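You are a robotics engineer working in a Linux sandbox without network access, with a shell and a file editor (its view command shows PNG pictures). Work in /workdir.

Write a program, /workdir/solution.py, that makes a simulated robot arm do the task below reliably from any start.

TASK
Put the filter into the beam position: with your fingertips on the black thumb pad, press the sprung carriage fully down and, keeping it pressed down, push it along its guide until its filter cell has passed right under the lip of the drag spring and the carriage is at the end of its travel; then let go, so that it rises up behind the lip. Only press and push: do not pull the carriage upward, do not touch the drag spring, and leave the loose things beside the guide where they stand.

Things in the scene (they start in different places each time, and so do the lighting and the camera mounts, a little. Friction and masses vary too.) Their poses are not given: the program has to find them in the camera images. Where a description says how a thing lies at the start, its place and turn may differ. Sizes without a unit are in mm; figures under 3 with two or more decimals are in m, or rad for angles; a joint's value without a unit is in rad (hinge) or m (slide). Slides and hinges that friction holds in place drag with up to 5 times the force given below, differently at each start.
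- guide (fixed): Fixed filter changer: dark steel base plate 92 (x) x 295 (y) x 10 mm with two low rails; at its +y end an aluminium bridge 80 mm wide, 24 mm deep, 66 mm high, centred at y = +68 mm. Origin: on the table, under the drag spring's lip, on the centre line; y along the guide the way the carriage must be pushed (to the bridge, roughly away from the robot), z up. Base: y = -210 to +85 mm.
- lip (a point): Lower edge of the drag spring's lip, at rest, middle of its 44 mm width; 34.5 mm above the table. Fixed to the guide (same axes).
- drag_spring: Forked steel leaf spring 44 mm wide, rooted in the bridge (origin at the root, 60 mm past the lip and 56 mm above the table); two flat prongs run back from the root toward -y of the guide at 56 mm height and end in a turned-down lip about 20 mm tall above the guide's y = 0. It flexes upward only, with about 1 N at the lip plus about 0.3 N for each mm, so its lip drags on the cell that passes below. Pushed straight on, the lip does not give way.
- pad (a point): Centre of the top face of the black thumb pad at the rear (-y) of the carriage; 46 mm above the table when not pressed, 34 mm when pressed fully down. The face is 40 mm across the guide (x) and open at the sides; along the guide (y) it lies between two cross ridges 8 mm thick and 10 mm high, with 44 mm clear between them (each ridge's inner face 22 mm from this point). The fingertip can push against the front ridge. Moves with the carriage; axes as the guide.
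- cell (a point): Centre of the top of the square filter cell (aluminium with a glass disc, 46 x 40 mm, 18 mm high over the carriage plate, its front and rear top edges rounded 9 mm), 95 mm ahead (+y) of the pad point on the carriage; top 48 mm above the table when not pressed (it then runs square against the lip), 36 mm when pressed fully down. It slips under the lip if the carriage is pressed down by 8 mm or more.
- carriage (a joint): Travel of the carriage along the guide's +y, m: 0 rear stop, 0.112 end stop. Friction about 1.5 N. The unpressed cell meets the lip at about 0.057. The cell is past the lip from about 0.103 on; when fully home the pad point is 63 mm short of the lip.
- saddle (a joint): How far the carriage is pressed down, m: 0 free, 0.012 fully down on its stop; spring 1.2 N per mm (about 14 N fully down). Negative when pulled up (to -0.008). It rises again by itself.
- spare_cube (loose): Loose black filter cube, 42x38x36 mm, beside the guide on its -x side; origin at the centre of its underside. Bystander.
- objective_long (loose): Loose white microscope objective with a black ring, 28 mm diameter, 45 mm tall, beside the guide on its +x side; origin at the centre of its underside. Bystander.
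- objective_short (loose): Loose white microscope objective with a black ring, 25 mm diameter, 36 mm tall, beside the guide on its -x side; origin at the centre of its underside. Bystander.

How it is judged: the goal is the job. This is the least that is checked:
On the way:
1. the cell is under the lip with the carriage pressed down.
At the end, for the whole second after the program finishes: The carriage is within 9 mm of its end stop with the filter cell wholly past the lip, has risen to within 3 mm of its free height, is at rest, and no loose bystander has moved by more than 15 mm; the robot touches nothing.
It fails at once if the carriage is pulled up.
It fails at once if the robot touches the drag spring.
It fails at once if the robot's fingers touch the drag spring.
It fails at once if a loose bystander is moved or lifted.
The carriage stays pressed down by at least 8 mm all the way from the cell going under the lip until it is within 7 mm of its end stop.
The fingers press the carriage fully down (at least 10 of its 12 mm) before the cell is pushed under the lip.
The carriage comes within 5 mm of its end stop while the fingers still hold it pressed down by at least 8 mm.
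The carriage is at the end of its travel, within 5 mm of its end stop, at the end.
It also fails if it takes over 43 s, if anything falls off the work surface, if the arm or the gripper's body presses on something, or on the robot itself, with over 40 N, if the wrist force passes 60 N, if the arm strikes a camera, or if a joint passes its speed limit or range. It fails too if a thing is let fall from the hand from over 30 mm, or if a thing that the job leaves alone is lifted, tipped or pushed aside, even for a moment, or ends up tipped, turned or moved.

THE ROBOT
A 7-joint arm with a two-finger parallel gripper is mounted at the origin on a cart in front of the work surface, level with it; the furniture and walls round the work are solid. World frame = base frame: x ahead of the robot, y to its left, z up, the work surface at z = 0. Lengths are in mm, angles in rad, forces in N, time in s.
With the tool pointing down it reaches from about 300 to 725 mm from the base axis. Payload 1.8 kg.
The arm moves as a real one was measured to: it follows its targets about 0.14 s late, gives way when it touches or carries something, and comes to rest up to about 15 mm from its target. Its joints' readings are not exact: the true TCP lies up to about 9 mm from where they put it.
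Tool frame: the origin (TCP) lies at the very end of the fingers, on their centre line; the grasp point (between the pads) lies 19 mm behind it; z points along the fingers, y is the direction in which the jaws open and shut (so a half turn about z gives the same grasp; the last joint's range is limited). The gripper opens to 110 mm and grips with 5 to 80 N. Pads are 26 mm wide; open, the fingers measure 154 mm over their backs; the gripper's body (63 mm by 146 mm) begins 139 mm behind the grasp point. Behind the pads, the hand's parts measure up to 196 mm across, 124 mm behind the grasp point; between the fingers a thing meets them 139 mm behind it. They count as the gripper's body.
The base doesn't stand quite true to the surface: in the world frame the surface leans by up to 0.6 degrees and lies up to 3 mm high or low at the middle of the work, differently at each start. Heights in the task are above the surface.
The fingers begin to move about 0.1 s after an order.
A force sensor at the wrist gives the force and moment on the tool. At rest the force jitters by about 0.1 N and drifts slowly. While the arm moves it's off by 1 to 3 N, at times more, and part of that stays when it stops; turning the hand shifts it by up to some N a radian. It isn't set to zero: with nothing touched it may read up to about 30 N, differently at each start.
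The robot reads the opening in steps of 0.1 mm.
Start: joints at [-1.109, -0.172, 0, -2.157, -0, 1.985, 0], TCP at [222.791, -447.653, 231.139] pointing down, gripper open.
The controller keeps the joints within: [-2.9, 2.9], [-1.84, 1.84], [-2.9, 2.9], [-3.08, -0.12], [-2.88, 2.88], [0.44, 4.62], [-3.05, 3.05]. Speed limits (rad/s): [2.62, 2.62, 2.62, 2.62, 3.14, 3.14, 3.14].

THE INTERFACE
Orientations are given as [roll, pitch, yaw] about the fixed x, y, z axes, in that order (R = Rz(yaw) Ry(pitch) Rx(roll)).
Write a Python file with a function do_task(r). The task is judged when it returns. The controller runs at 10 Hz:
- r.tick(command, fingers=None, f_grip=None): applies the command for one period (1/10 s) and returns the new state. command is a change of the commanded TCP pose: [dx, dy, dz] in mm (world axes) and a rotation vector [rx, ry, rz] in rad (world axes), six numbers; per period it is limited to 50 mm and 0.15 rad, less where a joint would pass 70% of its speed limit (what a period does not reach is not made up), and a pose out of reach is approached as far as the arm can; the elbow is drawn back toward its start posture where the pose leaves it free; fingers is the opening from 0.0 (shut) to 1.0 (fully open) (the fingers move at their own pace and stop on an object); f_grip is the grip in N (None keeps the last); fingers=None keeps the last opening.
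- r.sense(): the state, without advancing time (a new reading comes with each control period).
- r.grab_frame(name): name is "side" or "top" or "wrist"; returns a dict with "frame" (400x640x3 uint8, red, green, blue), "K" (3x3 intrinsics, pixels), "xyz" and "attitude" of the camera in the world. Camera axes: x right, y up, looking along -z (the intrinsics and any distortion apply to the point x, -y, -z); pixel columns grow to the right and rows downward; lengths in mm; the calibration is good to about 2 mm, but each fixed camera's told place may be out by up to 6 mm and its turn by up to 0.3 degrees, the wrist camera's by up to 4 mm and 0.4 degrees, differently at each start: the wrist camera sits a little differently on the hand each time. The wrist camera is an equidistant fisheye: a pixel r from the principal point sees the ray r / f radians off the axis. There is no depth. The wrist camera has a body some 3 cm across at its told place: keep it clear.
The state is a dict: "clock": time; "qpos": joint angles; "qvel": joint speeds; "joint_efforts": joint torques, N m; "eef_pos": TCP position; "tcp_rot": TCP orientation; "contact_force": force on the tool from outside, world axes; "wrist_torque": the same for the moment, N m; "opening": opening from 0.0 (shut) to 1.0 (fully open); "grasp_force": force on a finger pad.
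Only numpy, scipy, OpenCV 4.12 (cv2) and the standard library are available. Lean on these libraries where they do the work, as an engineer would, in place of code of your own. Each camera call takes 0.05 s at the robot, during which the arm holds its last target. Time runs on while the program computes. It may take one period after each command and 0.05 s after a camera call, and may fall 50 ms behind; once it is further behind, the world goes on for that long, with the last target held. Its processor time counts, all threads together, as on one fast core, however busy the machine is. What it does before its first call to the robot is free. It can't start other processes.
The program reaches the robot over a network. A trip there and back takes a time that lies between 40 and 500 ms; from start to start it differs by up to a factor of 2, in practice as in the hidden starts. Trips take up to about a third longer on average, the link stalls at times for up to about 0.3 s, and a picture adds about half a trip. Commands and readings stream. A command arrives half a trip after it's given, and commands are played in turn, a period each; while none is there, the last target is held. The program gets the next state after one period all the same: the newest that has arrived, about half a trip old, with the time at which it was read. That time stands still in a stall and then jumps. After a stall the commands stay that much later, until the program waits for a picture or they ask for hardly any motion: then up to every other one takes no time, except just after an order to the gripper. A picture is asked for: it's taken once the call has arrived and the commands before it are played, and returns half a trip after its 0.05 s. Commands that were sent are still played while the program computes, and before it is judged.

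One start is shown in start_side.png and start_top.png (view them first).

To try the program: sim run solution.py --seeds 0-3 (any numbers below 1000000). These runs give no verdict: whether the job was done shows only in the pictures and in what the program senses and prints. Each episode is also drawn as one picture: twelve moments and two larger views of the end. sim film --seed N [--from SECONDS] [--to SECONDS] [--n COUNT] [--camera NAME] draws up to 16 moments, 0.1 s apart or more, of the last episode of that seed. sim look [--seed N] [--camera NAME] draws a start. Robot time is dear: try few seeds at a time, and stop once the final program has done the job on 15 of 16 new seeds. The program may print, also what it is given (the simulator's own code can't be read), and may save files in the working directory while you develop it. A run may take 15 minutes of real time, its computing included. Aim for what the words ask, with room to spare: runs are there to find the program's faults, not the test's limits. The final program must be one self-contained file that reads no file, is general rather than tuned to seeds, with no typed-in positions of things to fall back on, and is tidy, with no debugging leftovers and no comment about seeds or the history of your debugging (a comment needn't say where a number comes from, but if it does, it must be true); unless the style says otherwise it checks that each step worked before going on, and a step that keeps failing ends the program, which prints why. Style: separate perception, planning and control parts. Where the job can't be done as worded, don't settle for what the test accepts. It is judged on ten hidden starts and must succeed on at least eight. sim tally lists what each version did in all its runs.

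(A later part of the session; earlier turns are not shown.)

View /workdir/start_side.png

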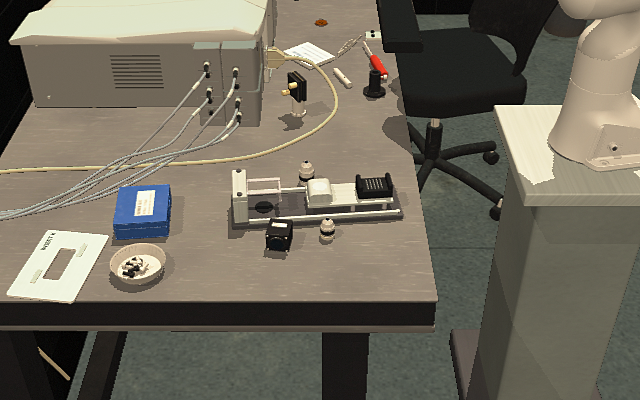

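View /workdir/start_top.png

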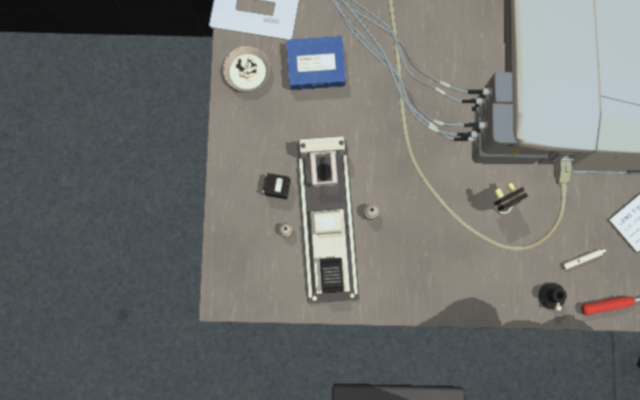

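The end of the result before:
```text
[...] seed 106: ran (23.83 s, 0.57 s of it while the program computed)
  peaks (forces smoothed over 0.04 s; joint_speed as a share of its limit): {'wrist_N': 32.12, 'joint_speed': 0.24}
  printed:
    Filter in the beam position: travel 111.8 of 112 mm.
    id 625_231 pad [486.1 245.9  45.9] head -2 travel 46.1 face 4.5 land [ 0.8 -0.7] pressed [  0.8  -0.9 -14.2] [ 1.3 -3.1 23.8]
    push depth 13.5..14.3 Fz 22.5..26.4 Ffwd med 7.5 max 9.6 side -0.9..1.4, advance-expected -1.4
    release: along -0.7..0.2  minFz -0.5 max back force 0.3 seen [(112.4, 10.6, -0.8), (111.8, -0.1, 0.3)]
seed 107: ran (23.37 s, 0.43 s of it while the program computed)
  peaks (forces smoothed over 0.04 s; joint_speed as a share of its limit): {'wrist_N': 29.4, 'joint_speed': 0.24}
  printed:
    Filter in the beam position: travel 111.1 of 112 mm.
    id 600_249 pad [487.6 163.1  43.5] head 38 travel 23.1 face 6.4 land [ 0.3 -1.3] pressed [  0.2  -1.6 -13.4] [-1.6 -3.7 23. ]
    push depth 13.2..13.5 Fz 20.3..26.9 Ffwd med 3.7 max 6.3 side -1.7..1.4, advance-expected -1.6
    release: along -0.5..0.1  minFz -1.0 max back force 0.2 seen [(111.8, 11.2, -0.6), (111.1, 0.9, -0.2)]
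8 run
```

```bash
cd /workdir; sim run solution.py --seeds 200-207; sim tally; python3 - <<'E'
import glob,cv2,numpy as np
fs=[sorted(glob.glob(f'pics/film_*_{s}.png'))[-1] for s in list(range(100,108))+list(range(200,208))]
im=[cv2.resize(cv2.imread(f)[780:960,220:420],None,fx=2.2,fy=2.2,interpolation=cv2.INTER_CUBIC) for f in fs]
cv2.imwrite('pics/z.png',np.vstack([np.hstack(im[i:i+4]) for i in range(0,16,4)]))
E
```

View /workdir/pics/z.png

```bash
cd /workdir; cat solution.py
```

```text
seed 200: ran (23.24 s, 0.6 s of it while the program computed)
  peaks (forces smoothed over 0.04 s; joint_speed as a share of its limit): {'wrist_N': 28.48, 'joint_speed': 0.22}
  printed:
    Filter in the beam position: travel 111.6 of 112 mm.
seed 201: ran (24.62 s, 0.62 s of it while the program computed)
  peaks (forces smoothed over 0.04 s; joint_speed as a share of its limit): {'wrist_N': 31.08, 'joint_speed': 0.29}
  printed:
    Filter in the beam position: travel 111.6 of 112 mm.
seed 202: ran (24.14 s, 0.57 s of it while the program computed)
  peaks (forces smoothed over 0.04 s; joint_speed as a share of its limit): {'wrist_N': 31.51, 'joint_speed': 0.21}
  printed:
    Filter in the beam position: travel 111.9 of 112 mm.
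seed 203: ran (24.26 s, 0.54 s of it while the program computed)
  peaks (forces smoothed over 0.04 s; joint_speed as a share of its limit): {'wrist_N': 32.31, 'joint_speed': 0.22}
  printed:
    Filter in the beam position: travel 111.7 of 112 mm.
seed 204: ran (23.09 s, 0.52 s of it while the program computed)
  peaks (forces smoothed over 0.04 s; joint_speed as a share of its limit): {'wrist_N': 27.68, 'joint_speed': 0.24}
  printed:
    Filter in the beam position: travel 110.8 of 112 mm.
seed 205: ran (24.82 s, 0.52 s of it while the program computed)
  peaks (forces smoothed over 0.04 s; joint_speed as a share of its limit): {'wrist_N': 30.23, 'joint_speed': 0.24}
  printed:
    Filter in the beam position: travel 111.6 of 112 mm.
seed 206: ran (23.24 s, 0.52 s of it while the program computed)
  peaks (forces smoothed over 0.04 s; joint_speed as a share of its limit): {'wrist_N': 30.66, 'joint_speed': 0.24}
  printed:
    Filter in the beam position: travel 112.0 of 112 mm.
seed 207: ran (23.41 s, 0.54 s of it while the program computed)
  peaks (forces smoothed over 0.04 s; joint_speed as a share of its limit): {'wrist_N': 31.77, 'joint_speed': 0.23}
  printed:
    Filter in the beam position: travel 111.8 of 112 mm.
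seed 200 drawn, picture: /workdir/pics/film_37_200.png
seed 201 drawn, picture: /workdir/pics/film_37_201.png
seed 202 drawn, picture: /workdir/pics/film_37_202.png
seed 203 drawn, picture: /workdir/pics/film_37_203.png
seed 204 drawn, picture: /workdir/pics/film_37_204.png
seed 205 drawn, picture: /workdir/pics/film_37_205.png
seed 206 drawn, picture: /workdir/pics/film_37_206.png
seed 207 drawn, picture: /workdir/pics/film_37_207.png
8 run
version 1, cap.py: 6 runs, on seeds 0-5; peak wrist force 0 N, highest fall 0 mm, largest shift of a thing to be left alone 0 mm
version 2, cap.py: 3 runs, on seeds 0-2; peak wrist force 1 N, highest fall 0 mm, largest shift of a thing to be left alone 0 mm
version 3, cap.py: 1 runs, on seeds 1; peak wrist force 28 N, highest fall 0 mm, largest shift of a thing to be left alone 0 mm
version 4, cap.py: 3 runs, on seeds 0-2; peak wrist force 30 N, highest fall 0 mm, largest shift of a thing to be left alone 0 mm
version 5, cap.py: 1 runs, on seeds 2; peak wrist force 36 N, highest fall 0 mm, largest shift of a thing to be left alone 0 mm
version 6, cap.py: 6 runs, on seeds 10-15; peak wrist force 32 N, highest fall 0 mm, largest shift of a thing to be left alone 0 mm
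version 7, cap.py: 1 runs, on seeds 3; peak wrist force 33 N, highest fall 0 mm, largest shift of a thing to be left alone 0 mm
version 8, cap.py: 8 runs, on seeds 100-107; peak wrist force 33 N, highest fall 0 mm, largest shift of a thing to be left alone 0 mm
version 9, solution.py as it stands: 8 runs, on seeds 200-207; peak wrist force 32 N, highest fall 0 mm, largest shift of a thing to be left alone 0 mm
```

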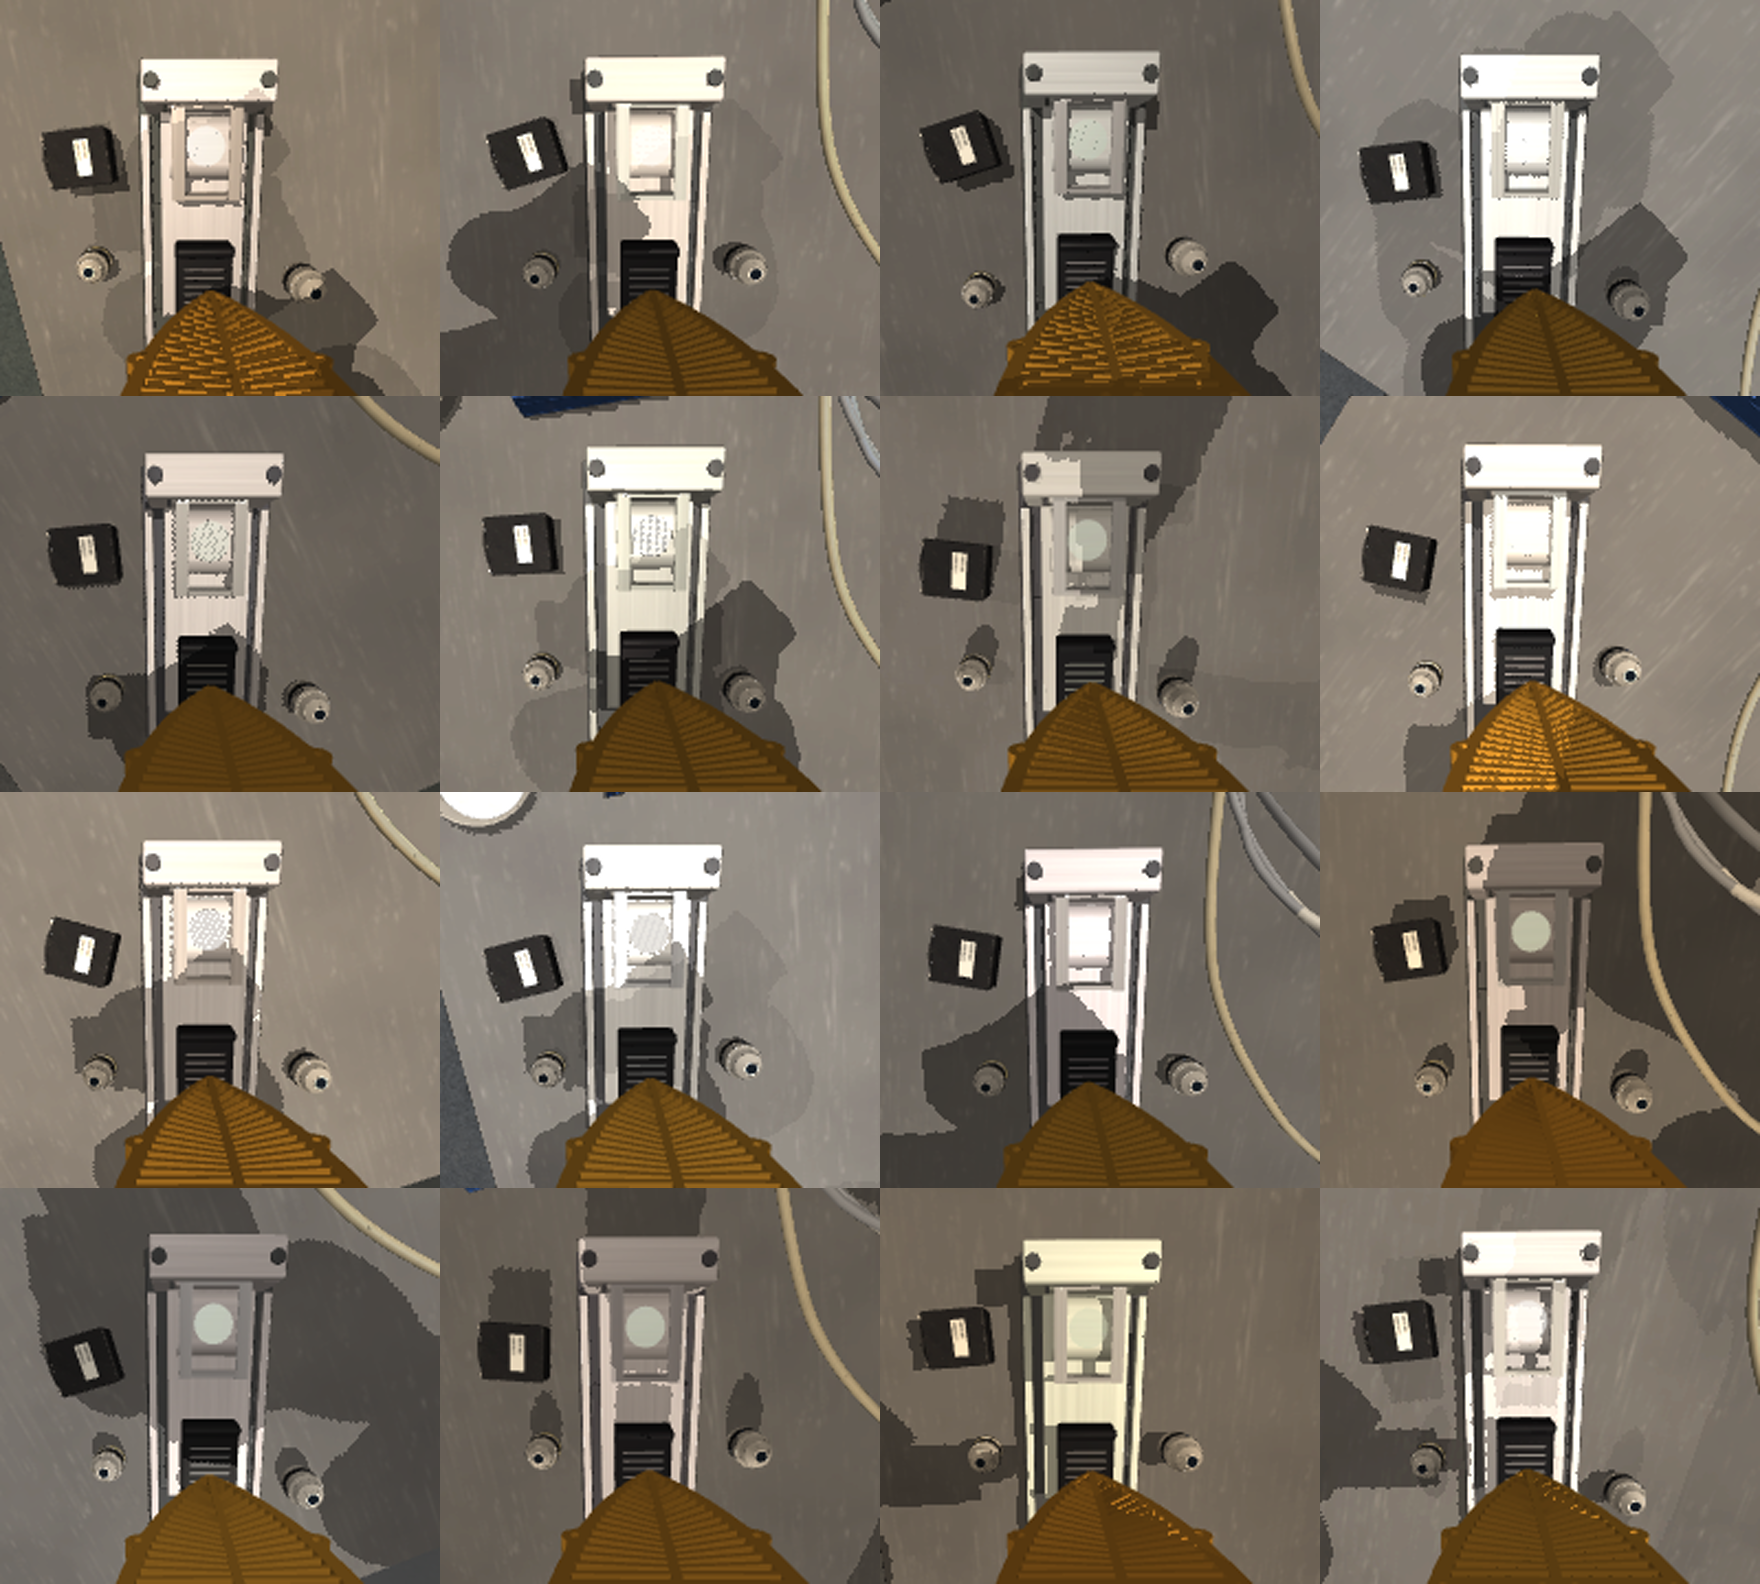

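```text
"""Press the filter carriage down by its thumb pad, push it home under the drag spring, let go.

Perception finds the guide in the top camera and fits a model of its edges to wrist pictures.
Planning turns the fitted pose into fingertip targets. Control moves the arm, and presses and
pushes by wrist force. Units: mm, rad, N, s.
"""
from dataclasses import dataclass, replace

import cv2
import numpy as np
from scipy.ndimage import map_coordinates
from scipy.optimize import least_squares
from scipy.spatial.transform import Rotation

cv2.setNumThreads(1)

UP = np.array([0.0, 0.0, 1.0])

# The changer, in the guide's frame (x across, y along the travel, z up).
TRAVEL = 112.0          # rear stop to end stop
LIP_TRAVEL = 57.0       # where the unpressed cell meets the lip
STROKE = 12.0           # free to fully pressed
SPRING_RATE = 1.2       # of the press, N per mm
PAD_Y = -175.0          # pad point with the carriage at its rear stop
PAD_Z = 46.0            # pad face when not pressed
PLATE_Z = 30.0          # top of the carriage plate when not pressed
BRIDGE_Y = 70.0         # nominally 68; set so that a carriage on its end stop is seen at TRAVEL


class StepFailed(Exception):
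    """A step did not have the effect it should have had."""


@dataclass(frozen=True)
class Changer:
    """Pose of the guide in the world, and the carriage's two joints."""
    x: float
    y: float
    z: float
    heading: float      # direction of the guide's +y
    travel: float
    press: float

    @property
    def along(self):
        return np.array([np.cos(self.heading), np.sin(self.heading), 0.0])

    @property
    def across(self):
        return np.cross(self.along, UP)

    @property
    def pad(self):
        return self.to_world(np.array([0.0, PAD_Y, PAD_Z]), 1.0)

    def to_world(self, points, on_carriage):
        """World position of model points; those on the carriage move with its joints."""
        moved = points + np.multiply.outer(on_carriage, [0.0, self.travel, -self.press])
        return moved @ np.array([self.across, self.along, UP]) + [self.x, self.y, self.z]


# ---------------------------------------------------------------- perception

FINGER_HSV = ((8, 120, 30), (28, 255, 255))
FINGER_APEX = np.array([11.5, 0.0, 0.0])    # corner of the shut fingertips, tool frame
TEMPLATE_LEAD = 45.0                        # middle of the carriage, ahead of the pad point


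class View:
    """One picture with its camera model."""

    def __init__(self, shot, fisheye):
        self.rgb = shot["frame"]
        self.grey = cv2.cvtColor(self.rgb, cv2.COLOR_RGB2GRAY).astype(np.float32)
        self.focal = np.diag(shot["K"])[:2]
        self.centre = np.asarray(shot["K"])[:2, 2]
        self.origin = np.array(shot["xyz"], float)
        self.axes = Rotation.from_euler("xyz", shot["attitude"]).as_matrix() * [1, -1, -1]
        self.fisheye = fisheye
        self.hidden = np.zeros(self.grey.shape, np.uint8)

    def project(self, points):
        local = (points - self.origin) @ self.axes
        if self.fisheye:
            radius = np.maximum(np.hypot(local[..., 0], local[..., 1]), 1e-9)
            scale = np.arctan2(radius, local[..., 2]) / radius
        else:
            scale = 1.0 / local[..., 2]
        return local[..., :2] * scale[..., None] * self.focal + self.centre


class WristView(View):
    """A wrist picture, with the camera's place corrected by where it sees the shut fingertips."""

    def __init__(self, shot, tcp, tool):
        super().__init__(shot, fisheye=True)
        apex = tcp + tool.apply(FINGER_APEX)
        expected = self.project(apex)
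        mask = cv2.inRange(cv2.cvtColor(self.rgb, cv2.COLOR_RGB2HSV), *FINGER_HSV)
        mask[:max(int(expected[1]) - 20, 0)] = 0
        mask = cv2.morphologyEx(mask, cv2.MORPH_OPEN, np.ones((3, 3), np.uint8))
        contours, _ = cv2.findContours(mask, cv2.RETR_EXTERNAL, cv2.CHAIN_APPROX_NONE)
        if not contours:
            return
        outline = max(contours, key=cv2.contourArea)
        cv2.drawContours(self.hidden, [outline], -1, 1, cv2.FILLED)
        self.hidden = cv2.dilate(np.maximum.accumulate(self.hidden), np.ones((9, 9), np.uint8))

        columns, rows = outline[:, 0].T
        seen = np.array([columns[rows <= rows.min() + 2].mean(), rows.min() - 0.5])
        if np.linalg.norm(seen - expected) < 12:
            sideways = tool.as_matrix()[:, :2]
            shift = least_squares(lambda d: self.project(apex + sideways @ d) - seen, [0.0, 0.0]).x
            self.origin -= sideways @ shift


def carriage_template(heading, cell, half):
    """Plan view of the carriage between its rails, as a shade and a mask."""
    east, north = np.meshgrid(*2 * [np.arange(-half, half + 1) * cell])
    along = east * np.cos(heading) + north * np.sin(heading) + TEMPLATE_LEAD
    across = np.abs(east * np.sin(heading) - north * np.cos(heading))
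    length = (along > -36) & (along < 130)
    shade = np.full(east.shape, 0.3, np.float32)
    shade[(across < 30) & (along > -30) & (along < 119)] = 1.0
    shade[(across > 39) & (across < 45)] = 1.0
    shade[(across < 20) & (np.abs(along) < 30)] = 0.0
    return shade, (length & (across < 50)).astype(np.float32)


def match_carriage(view, middle, reach, headings, cell):
    """Template search of a square of the table; returns the pad's x and y, heading and score."""
    half = int(100 / cell)
    offsets = np.arange(-reach - half * cell, reach + (half + 1) * cell, cell)
    xs, ys = np.meshgrid(middle[0] + offsets, middle[1] + offsets)
    pixels = view.project(np.dstack([xs, ys, np.full_like(xs, PLATE_Z)])).astype(np.float32)
    plan = cv2.remap(view.grey, pixels, None, cv2.INTER_LINEAR, borderMode=cv2.BORDER_REPLICATE)
    best = (0.0, 0.0, 0.0, -1.0)
    for heading in headings:
        shade, mask = carriage_template(heading, cell, half)
        scores = cv2.matchTemplate(plan, shade, cv2.TM_CCOEFF_NORMED, mask=mask)
        scores[~(np.abs(scores) <= 1.0)] = 0.0
        _, score, _, (column, row) = cv2.minMaxLoc(scores)
        if score > best[3]:
            at = (row + half, column + half)
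            best = (xs[at] - TEMPLATE_LEAD * np.cos(heading),
                    ys[at] - TEMPLATE_LEAD * np.sin(heading), heading, score)
    return best


def changer_from_pad(x, y, heading, travel):
    lead = -PAD_Y - travel
    return Changer(x + lead * np.cos(heading), y + lead * np.sin(heading), 0.0, heading, travel, 0.0)


def search_table(view):
    """Rough pose from the top camera, and the match's score; the travel is not yet known."""
    sight = view.axes[:, 2]
    middle = view.origin - sight * view.origin[2] / sight[2]
    x, y, heading, _ = match_carriage(view, middle, 360.0, np.radians(np.arange(-84, 85, 7)), 6.0)
    return search_near(view, changer_from_pad(x, y, heading, LIP_TRAVEL / 2))


def search_near(view, guess):
    """Pose from a template search round a guess, and the match's score."""
    headings = guess.heading + np.radians(np.arange(-6, 7, 2))
    middle = guess.pad + TEMPLATE_LEAD * guess.along
    x, y, heading, score = match_carriage(view, middle, 30.0, headings, 2.5)
    return changer_from_pad(x, y, heading, guess.travel), score


def edge_model():
    """Points on the changer's light/dark edges: name, place, direction to the light side."""
    edges = []
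    for side in (-1, 1):
        edges += [
            ("rail", (side * 39, -195, 16), (side * 39, 45, 16), (side, 0, 0)),
            ("rail", (side * 45, -195, 16), (side * 45, 45, 16), (-side, 0, 0)),
            ("bridge", (side * 40, BRIDGE_Y - 8, 66), (side * 40, BRIDGE_Y + 9, 66), (-side, 0, 0)),
            ("bridge", (side * 25, BRIDGE_Y - 12, 66), (side * 38, BRIDGE_Y - 12, 66), (0, 1, 0)),
            ("plate", (side * 30.4, PAD_Y - 25, PLATE_Z), (side * 30.4, PAD_Y + 90, PLATE_Z), (-side, 0, 0)),
            ("plate", (side * 24, PAD_Y - 30, PLATE_Z), (side * 28, PAD_Y - 30, PLATE_Z), (0, 1, 0)),
        ]
    edges += [
        ("bridge", (-36, BRIDGE_Y + 12, 66), (36, BRIDGE_Y + 12, 66), (0, -1, 0)),
        ("nose", (-27, PAD_Y + 119, PLATE_Z), (27, PAD_Y + 119, PLATE_Z), (0, -1, 0)),
        ("pad", (-17, PAD_Y + 30, PLATE_Z), (17, PAD_Y + 30, PLATE_Z), (0, 1, 0)),
    ]
    names, points, normals = [], [], []
    for name, start, end, normal in edges:
        spacing = 6.0 if name == "rail" else 2.5
        count = 1 + int(np.ceil(np.linalg.norm(np.subtract(end, start)) / spacing))
        names += [name] * count
        points += list(np.linspace(start, end, count))
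        normals += [normal] * count
    return np.array(names), np.array(points), np.array(normals, float)


EDGE_NAMES, EDGE_POINTS, EDGE_NORMALS = edge_model()
EDGE_MOVES = np.isin(EDGE_NAMES, ("plate", "nose", "pad")).astype(float)


def find_edges(view, changer, reach):
    """Looks up to `reach` pixels to either side of each model point for its edge.

    Returns the edges' pixels, their normals, and which points are in sight and which were found.
    """
    pixels = view.project(changer.to_world(EDGE_POINTS, EDGE_MOVES))
    normals = view.project(changer.to_world(EDGE_POINTS + EDGE_NORMALS, EDGE_MOVES)) - pixels
    normals /= np.linalg.norm(normals, axis=1, keepdims=True)
    steps = np.arange(-reach - 1, reach + 1.01, 0.25)
    lines = (pixels[:, None] + steps[:, None] * normals[:, None]).transpose(2, 0, 1)[::-1]
    profiles = map_coordinates(view.grey, lines, order=1, mode="nearest")
    in_sight = map_coordinates(view.hidden, pixels.T[::-1], order=0, cval=1) == 0
    if changer.travel > 45:
        in_sight &= EDGE_NAMES != "nose"    # the drag spring covers it
    rise = profiles[:, 8:] - profiles[:, :-8]
    peak = rise.max(axis=1, keepdims=True)
    near_peak = np.abs(np.arange(rise.shape[1]) - rise.argmax(axis=1)[:, None]) <= 4
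    weights = np.clip(rise - 0.6 * peak, 0, None) * near_peak + 1e-9
    offsets = weights @ steps[4:-4] / weights.sum(axis=1)
    found = in_sight & (peak[:, 0] > 18)
    return pixels + offsets[:, None] * normals, normals, in_sight, found


def fit_edges(view, guess, spread, reaches=(6, 3, 2)):
    """Fits the model to a picture. `spread` says how far each of the pose's values may be out.

    Returns the pose and, for each part, the share of its points in sight that lie on an edge.
    """
    prior = np.array(list(vars(guess).values()))
    spread = np.asarray(spread, float)
    deviation = np.zeros(len(prior))
    changer = guess
    for reach in reaches:
        targets, normals, in_sight, found = find_edges(view, changer, reach)

        def misses(values):
            placed = Changer(*(prior + values * spread)).to_world(EDGE_POINTS, EDGE_MOVES)
            return np.sum((view.project(placed) - targets) * normals, axis=1)

        deviation = least_squares(lambda v: np.r_[misses(v)[found], v], deviation,
                                  loss="soft_l1", f_scale=0.5, max_nfev=12).x
        changer = Changer(*(prior + deviation * spread))
    agree = found & (np.abs(misses(deviation)) < 1.5)
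    support = {name: agree[EDGE_NAMES == name].sum() / max(in_sight[EDGE_NAMES == name].sum(), 1)
               for name in np.unique(EDGE_NAMES).tolist()}
    return changer, support


def survey(view, guess):
    """Whole pose, travel included, from a wrist picture that shows the carriage and the bridge."""
    rough, _ = search_near(view, guess)
    x, y, _ = rough.pad
    points, normals = EDGE_POINTS[EDGE_NAMES == "bridge"], EDGE_NORMALS[EDGE_NAMES == "bridge"]

    def bridge_contrast(changer):
        sides = (view.project(changer.to_world(points + s * normals, 0.0)) for s in (2.5, -2.5))
        light, dark = (map_coordinates(view.grey, p.T[::-1], order=1, mode="nearest") for p in sides)
        return np.mean(light - dark)

    travels = guess.travel + np.arange(-40.0, 41.0, 2.0)
    start = max((changer_from_pad(x, y, rough.heading, t) for t in travels), key=bridge_contrast)
    return fit_edges(view, start, (10, 10, 10, 0.05, 10, 0.01))


def track_pad(view, guess):
    """Refines the pose from close above the pad, where the bridge may be out of sight."""
    return fit_edges(view, guess, (5, 5, 5, 0.02, 0.01, 0.01))


def read_joints(view, guess):
    """Travel and press of a carriage near its end stop, measured against the bridge."""
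    return fit_edges(view, guess, (3, 3, 3, 0.02, 10, 5), reaches=(12, 5, 2))


def well_seen(support, parts):
    return all(support[part] > 0.5 for part in parts)


# ------------------------------------------------------------------ planning

PRESS_FORCE = 26.0      # well above the 14 N that bottoms the carriage
HOLD_FORCE = 2.5        # forward force left on the end stop before letting go
JAM_FORCE = 20.0        # forward force at which a push is given up
HOME_SLACK = 3.0        # shortfall of the travel, as seen, that still counts as home


def tool_turn(changer):
    """Fingers down, jaws across the guide, wrist camera ahead of them over the carriage."""
    return Rotation.from_euler("xyz", [np.pi, 0.0, changer.heading])


def survey_point(changer):
    """From here the wrist camera sees both the pad and the bridge."""
    return changer.pad + 25.0 * changer.along + 180.0 * UP


def landing_point(changer):
    """Between the pad's ridges, with a little more room to the front one."""
    return changer.pad - 1.5 * changer.along


def hover_point(changer):
    return landing_point(changer) + 33.0 * UP


def lift_off_point(changer, tip):
    """Above the pressed pad, level with the risen ridges' tops, and drawn back from the front one.

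    A fingertip that rubbed on that ridge as it rose would pull the carriage up.
    """
    ahead = (tip - changer.pad) @ changer.along
    back = 2.5 + np.clip(ahead - 3.0, 0.0, 4.0)
    return tip - back * changer.along + (STROKE + 10.0) * UP


def smooth_shares(seconds):
    """Share of a move that falls to each control period, starting and ending at rest."""
    phase = np.linspace(0.0, np.pi, max(int(np.ceil(seconds * 10)), 2) + 1)
    return np.diff(-np.cos(phase)) / 2


# ------------------------------------------------------------------- control

# How far the arm gives way, mm per N, along (outward from the base, round the base, up).
COMPLIANCE = np.array([[2.9, 0.0, 0.65], [0.0, 2.2, 0.0], [0.65, 0.0, 1.75]])
GAIN = 0.1              # share of an error corrected per period; low because of the link's delay
LEVEL = np.array([1.0, 1.0, 0.0])
FORCE_LIMIT = 38.0
LAST_RETRY = 23.0       # a second try that starts later than this may overrun the time allowed


class Arm:
    """The arm with its fingers shut: keeps the commanded pose and the force sensor's zero."""

    def __init__(self, robot):
        self.robot = robot
        self.state = robot.sense()
        self.target = self.tip
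        self.target_turn = self.turn
        self.force_zero = np.array(self.state["contact_force"], float)

    @property
    def clock(self):
        return self.state["clock"]

    @property
    def tip(self):
        return np.array(self.state["eef_pos"], float)

    @property
    def turn(self):
        return Rotation.from_euler("xyz", self.state["tcp_rot"])

    @property
    def force(self):
        return self.state["contact_force"] - self.force_zero

    def step(self, shift=(0.0, 0.0, 0.0), spin=(0.0, 0.0, 0.0)):
        self.target = self.target + shift
        self.target_turn = Rotation.from_rotvec(spin) * self.target_turn
        self.state = self.robot.tick(np.r_[shift, spin], fingers=0.0, f_grip=60.0)

    def wait(self, seconds):
        for _ in range(round(seconds * 10)):
            self.step()

    def glide(self, point, seconds, turn=None):
        shift = point - self.target
        spin = np.zeros(3) if turn is None else (turn * self.target_turn.inv()).as_rotvec()
        for share in smooth_shares(seconds):
            self.step(share * shift, share * spin)

    def zero_force(self):
        readings = []
        for _ in range(3):
            self.step()
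            readings.append(self.state["contact_force"])
        self.force_zero = np.mean(readings, axis=0)

    def correction(self, force):
        """Shift of the target that would make the force on the tool equal `force`."""
        frame = Rotation.from_euler("z", np.arctan2(self.tip[1], self.tip[0])).as_matrix()
        return frame @ COMPLIANCE @ frame.T @ (self.force - force)

    def step_in_contact(self, shift):
        if np.linalg.norm(self.force) > FORCE_LIMIT:
            raise StepFailed("the force on the fingers is too high")
        self.step(shift)

    def hold(self, point, force):
        """One period of bringing the force on the tool to `force`, staying over `point`."""
        shift = GAIN * (self.correction(force) + LEVEL * (point - self.tip))
        self.step(shift / max(np.linalg.norm(shift) / 2.8, 1.0))

    def look(self):
        shot = self.robot.grab_frame("wrist")
        self.state = self.robot.sense()
        return WristView(shot, self.tip, self.turn)


def find_changer(arm):
    """Rough pose from the top camera."""
    for _ in range(2):
        changer, score = search_table(View(arm.robot.grab_frame("top"), fisheye=False))
        if score > 0.6:
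            return changer
    raise StepFailed("the top camera does not show the filter changer")


def measure_changer(arm, changer):
    """Goes high over the carriage and measures the guide's pose and the travel."""
    for nudge in (0.0, 20.0, -20.0):
        point = survey_point(changer) + nudge * changer.across
        arm.glide(point, 0.8 + np.linalg.norm(point - arm.target) / 350.0, tool_turn(changer))
        arm.wait(0.5)
        found, support = survey(arm.look(), changer)
        if well_seen(support, ("rail", "plate", "pad", "bridge")):
            if arm.state["opening"] > 0.05:
                raise StepFailed("the fingers did not shut")
            return found
    raise StepFailed("the wrist camera does not show the guide clearly")


def align_over_pad(arm, changer):
    """Brings the fingertips just above the pad, as the wrist camera confirms."""
    arm.glide(hover_point(changer), 1.4, tool_turn(changer))
    for _ in range(3):
        arm.wait(0.5)
        found, support = track_pad(arm.look(), changer)
        if not well_seen(support, ("rail", "plate", "pad")):
            arm.glide(arm.target + 10.0 * UP, 0.4)
            continue
        changer = found
        miss = LEVEL * (hover_point(changer) - arm.tip)
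        arm.glide(arm.target + miss, 0.3)
        if np.linalg.norm(miss) < 6.0:
            return changer
    raise StepFailed("could not line the fingertips up with the pad")


def touch_pad(arm, changer):
    """Goes straight down until the pad is felt; returns the height of its free face."""
    point = landing_point(changer)
    arm.zero_force()
    felt = 0
    while felt < 2:
        height = arm.tip[2] - point[2]
        if height < -12.0 or arm.target[2] - point[2] < -40.0:
            raise StepFailed("felt no pad where it was seen")
        speed = 2.0 if height > 22.0 else 1.3
        arm.step_in_contact(GAIN * LEVEL * (point - arm.tip) - speed * UP)
        felt = felt + 1 if arm.force[2] > 2.5 and height < 22.0 else 0
    return arm.tip[2] + arm.force[2] / SPRING_RATE


def press_down(arm, changer):
    """Presses the carriage onto its lower stop without moving it along the guide."""
    face = touch_pad(arm, changer)
    point = arm.tip
    if np.linalg.norm(LEVEL * (point - changer.pad)) > 8.0:
        raise StepFailed("the fingertips came down off the middle of the pad")
    for _ in range(60):
        arm.hold(point, PRESS_FORCE * UP)
        if arm.force[2] > PRESS_FORCE - 4.0 and face - arm.tip[2] > STROKE - 1.5:
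            return
    raise StepFailed("the carriage did not go fully down")


def push_to_stop(arm, changer):
    """Pushes along the guide, pressing all the while, until the carriage stands against something."""
    along, across = changer.along, changer.across
    home = replace(changer, travel=TRAVEL).pad @ along
    track = []      # time, place along the guide, forward force
    for _ in range(130):
        place, push = arm.tip @ along, -arm.force @ along
        track.append((arm.clock, place, push))
        earlier = [sample for sample in track if sample[0] <= arm.clock - 0.45]
        if earlier and home - place < 11.0:
            _, place_before, push_before = earlier[-1]
            if place - place_before < 1.0 and push - push_before > 1.2:
                return
        if push > JAM_FORCE:
            return
        speed = 2.5 if home - place > 20.0 else 1.3
        if arm.force[2] < PRESS_FORCE - 6.0:
            speed = 0.0
        shift = GAIN * arm.correction(PRESS_FORCE * UP - push * along)
        arm.step_in_contact(speed * along + (shift @ across) * across + shift[2] * UP)
    raise StepFailed("the carriage did not reach a stop")


def inspect(arm, guess):
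    """Travel and press of the carriage near its end stop, from the wrist camera."""
    for _ in range(2):
        changer, support = read_joints(arm.look(), guess)
        if well_seen(support, ("rail", "plate", "pad", "bridge")):
            return changer
    raise StepFailed("the wrist camera does not show the carriage at its end stop")


def push_home(arm, changer):
    """Pushes the pressed carriage to its end stop, as the wrist camera confirms."""
    for _ in range(2):
        push_to_stop(arm, changer)
        changer = inspect(arm, replace(changer, travel=TRAVEL, press=STROKE))
        if changer.travel > TRAVEL - HOME_SLACK:
            return changer
    raise StepFailed(f"the carriage stands {TRAVEL - changer.travel:.0f} mm short of its end stop")


def let_go(arm, changer):
    """Takes the forward load off, then lets the carriage rise and lifts the fingers clear."""
    point = arm.tip
    for _ in range(25):
        push = -arm.force @ changer.along
        if push < HOLD_FORCE + 2.0:
            break
        arm.hold(point, PRESS_FORCE * UP - HOLD_FORCE * changer.along)
    arm.glide(lift_off_point(changer, arm.tip), 2.5)
    arm.glide(arm.target + 45.0 * UP, 1.2)
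    arm.wait(0.3)


def seat_filter(arm, changer):
    """One try at the job. However it ends, the fingers are clear of the carriage afterwards."""
    changer = align_over_pad(arm, changer)
    try:
        press_down(arm, changer)
        changer = push_home(arm, changer)
    finally:
        let_go(arm, changer)
    changer = inspect(arm, replace(changer, press=0.0))
    if changer.travel < TRAVEL - HOME_SLACK or changer.press > STROKE / 3:
        raise StepFailed(f"the carriage was left at travel {changer.travel:.0f} mm, "
                         f"pressed {changer.press:.0f} mm")
    return changer


def do_task(r):
    arm = Arm(r)
    try:
        changer = measure_changer(arm, find_changer(arm))
        try:
            changer = seat_filter(arm, changer)
        except StepFailed as failure:
            if arm.clock > LAST_RETRY:
                raise
            print(f"Trying once more: {failure}.")
            travel = changer.travel + (arm.tip - changer.pad) @ changer.along
            changer = seat_filter(arm, measure_changer(arm, replace(changer, travel=travel)))
    except StepFailed as failure:
        print(f"Stopped: {failure}.")
        return
    print(f"Filter in the beam position: travel {changer.travel:.1f} of {TRAVEL:.0f} mm.")
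```

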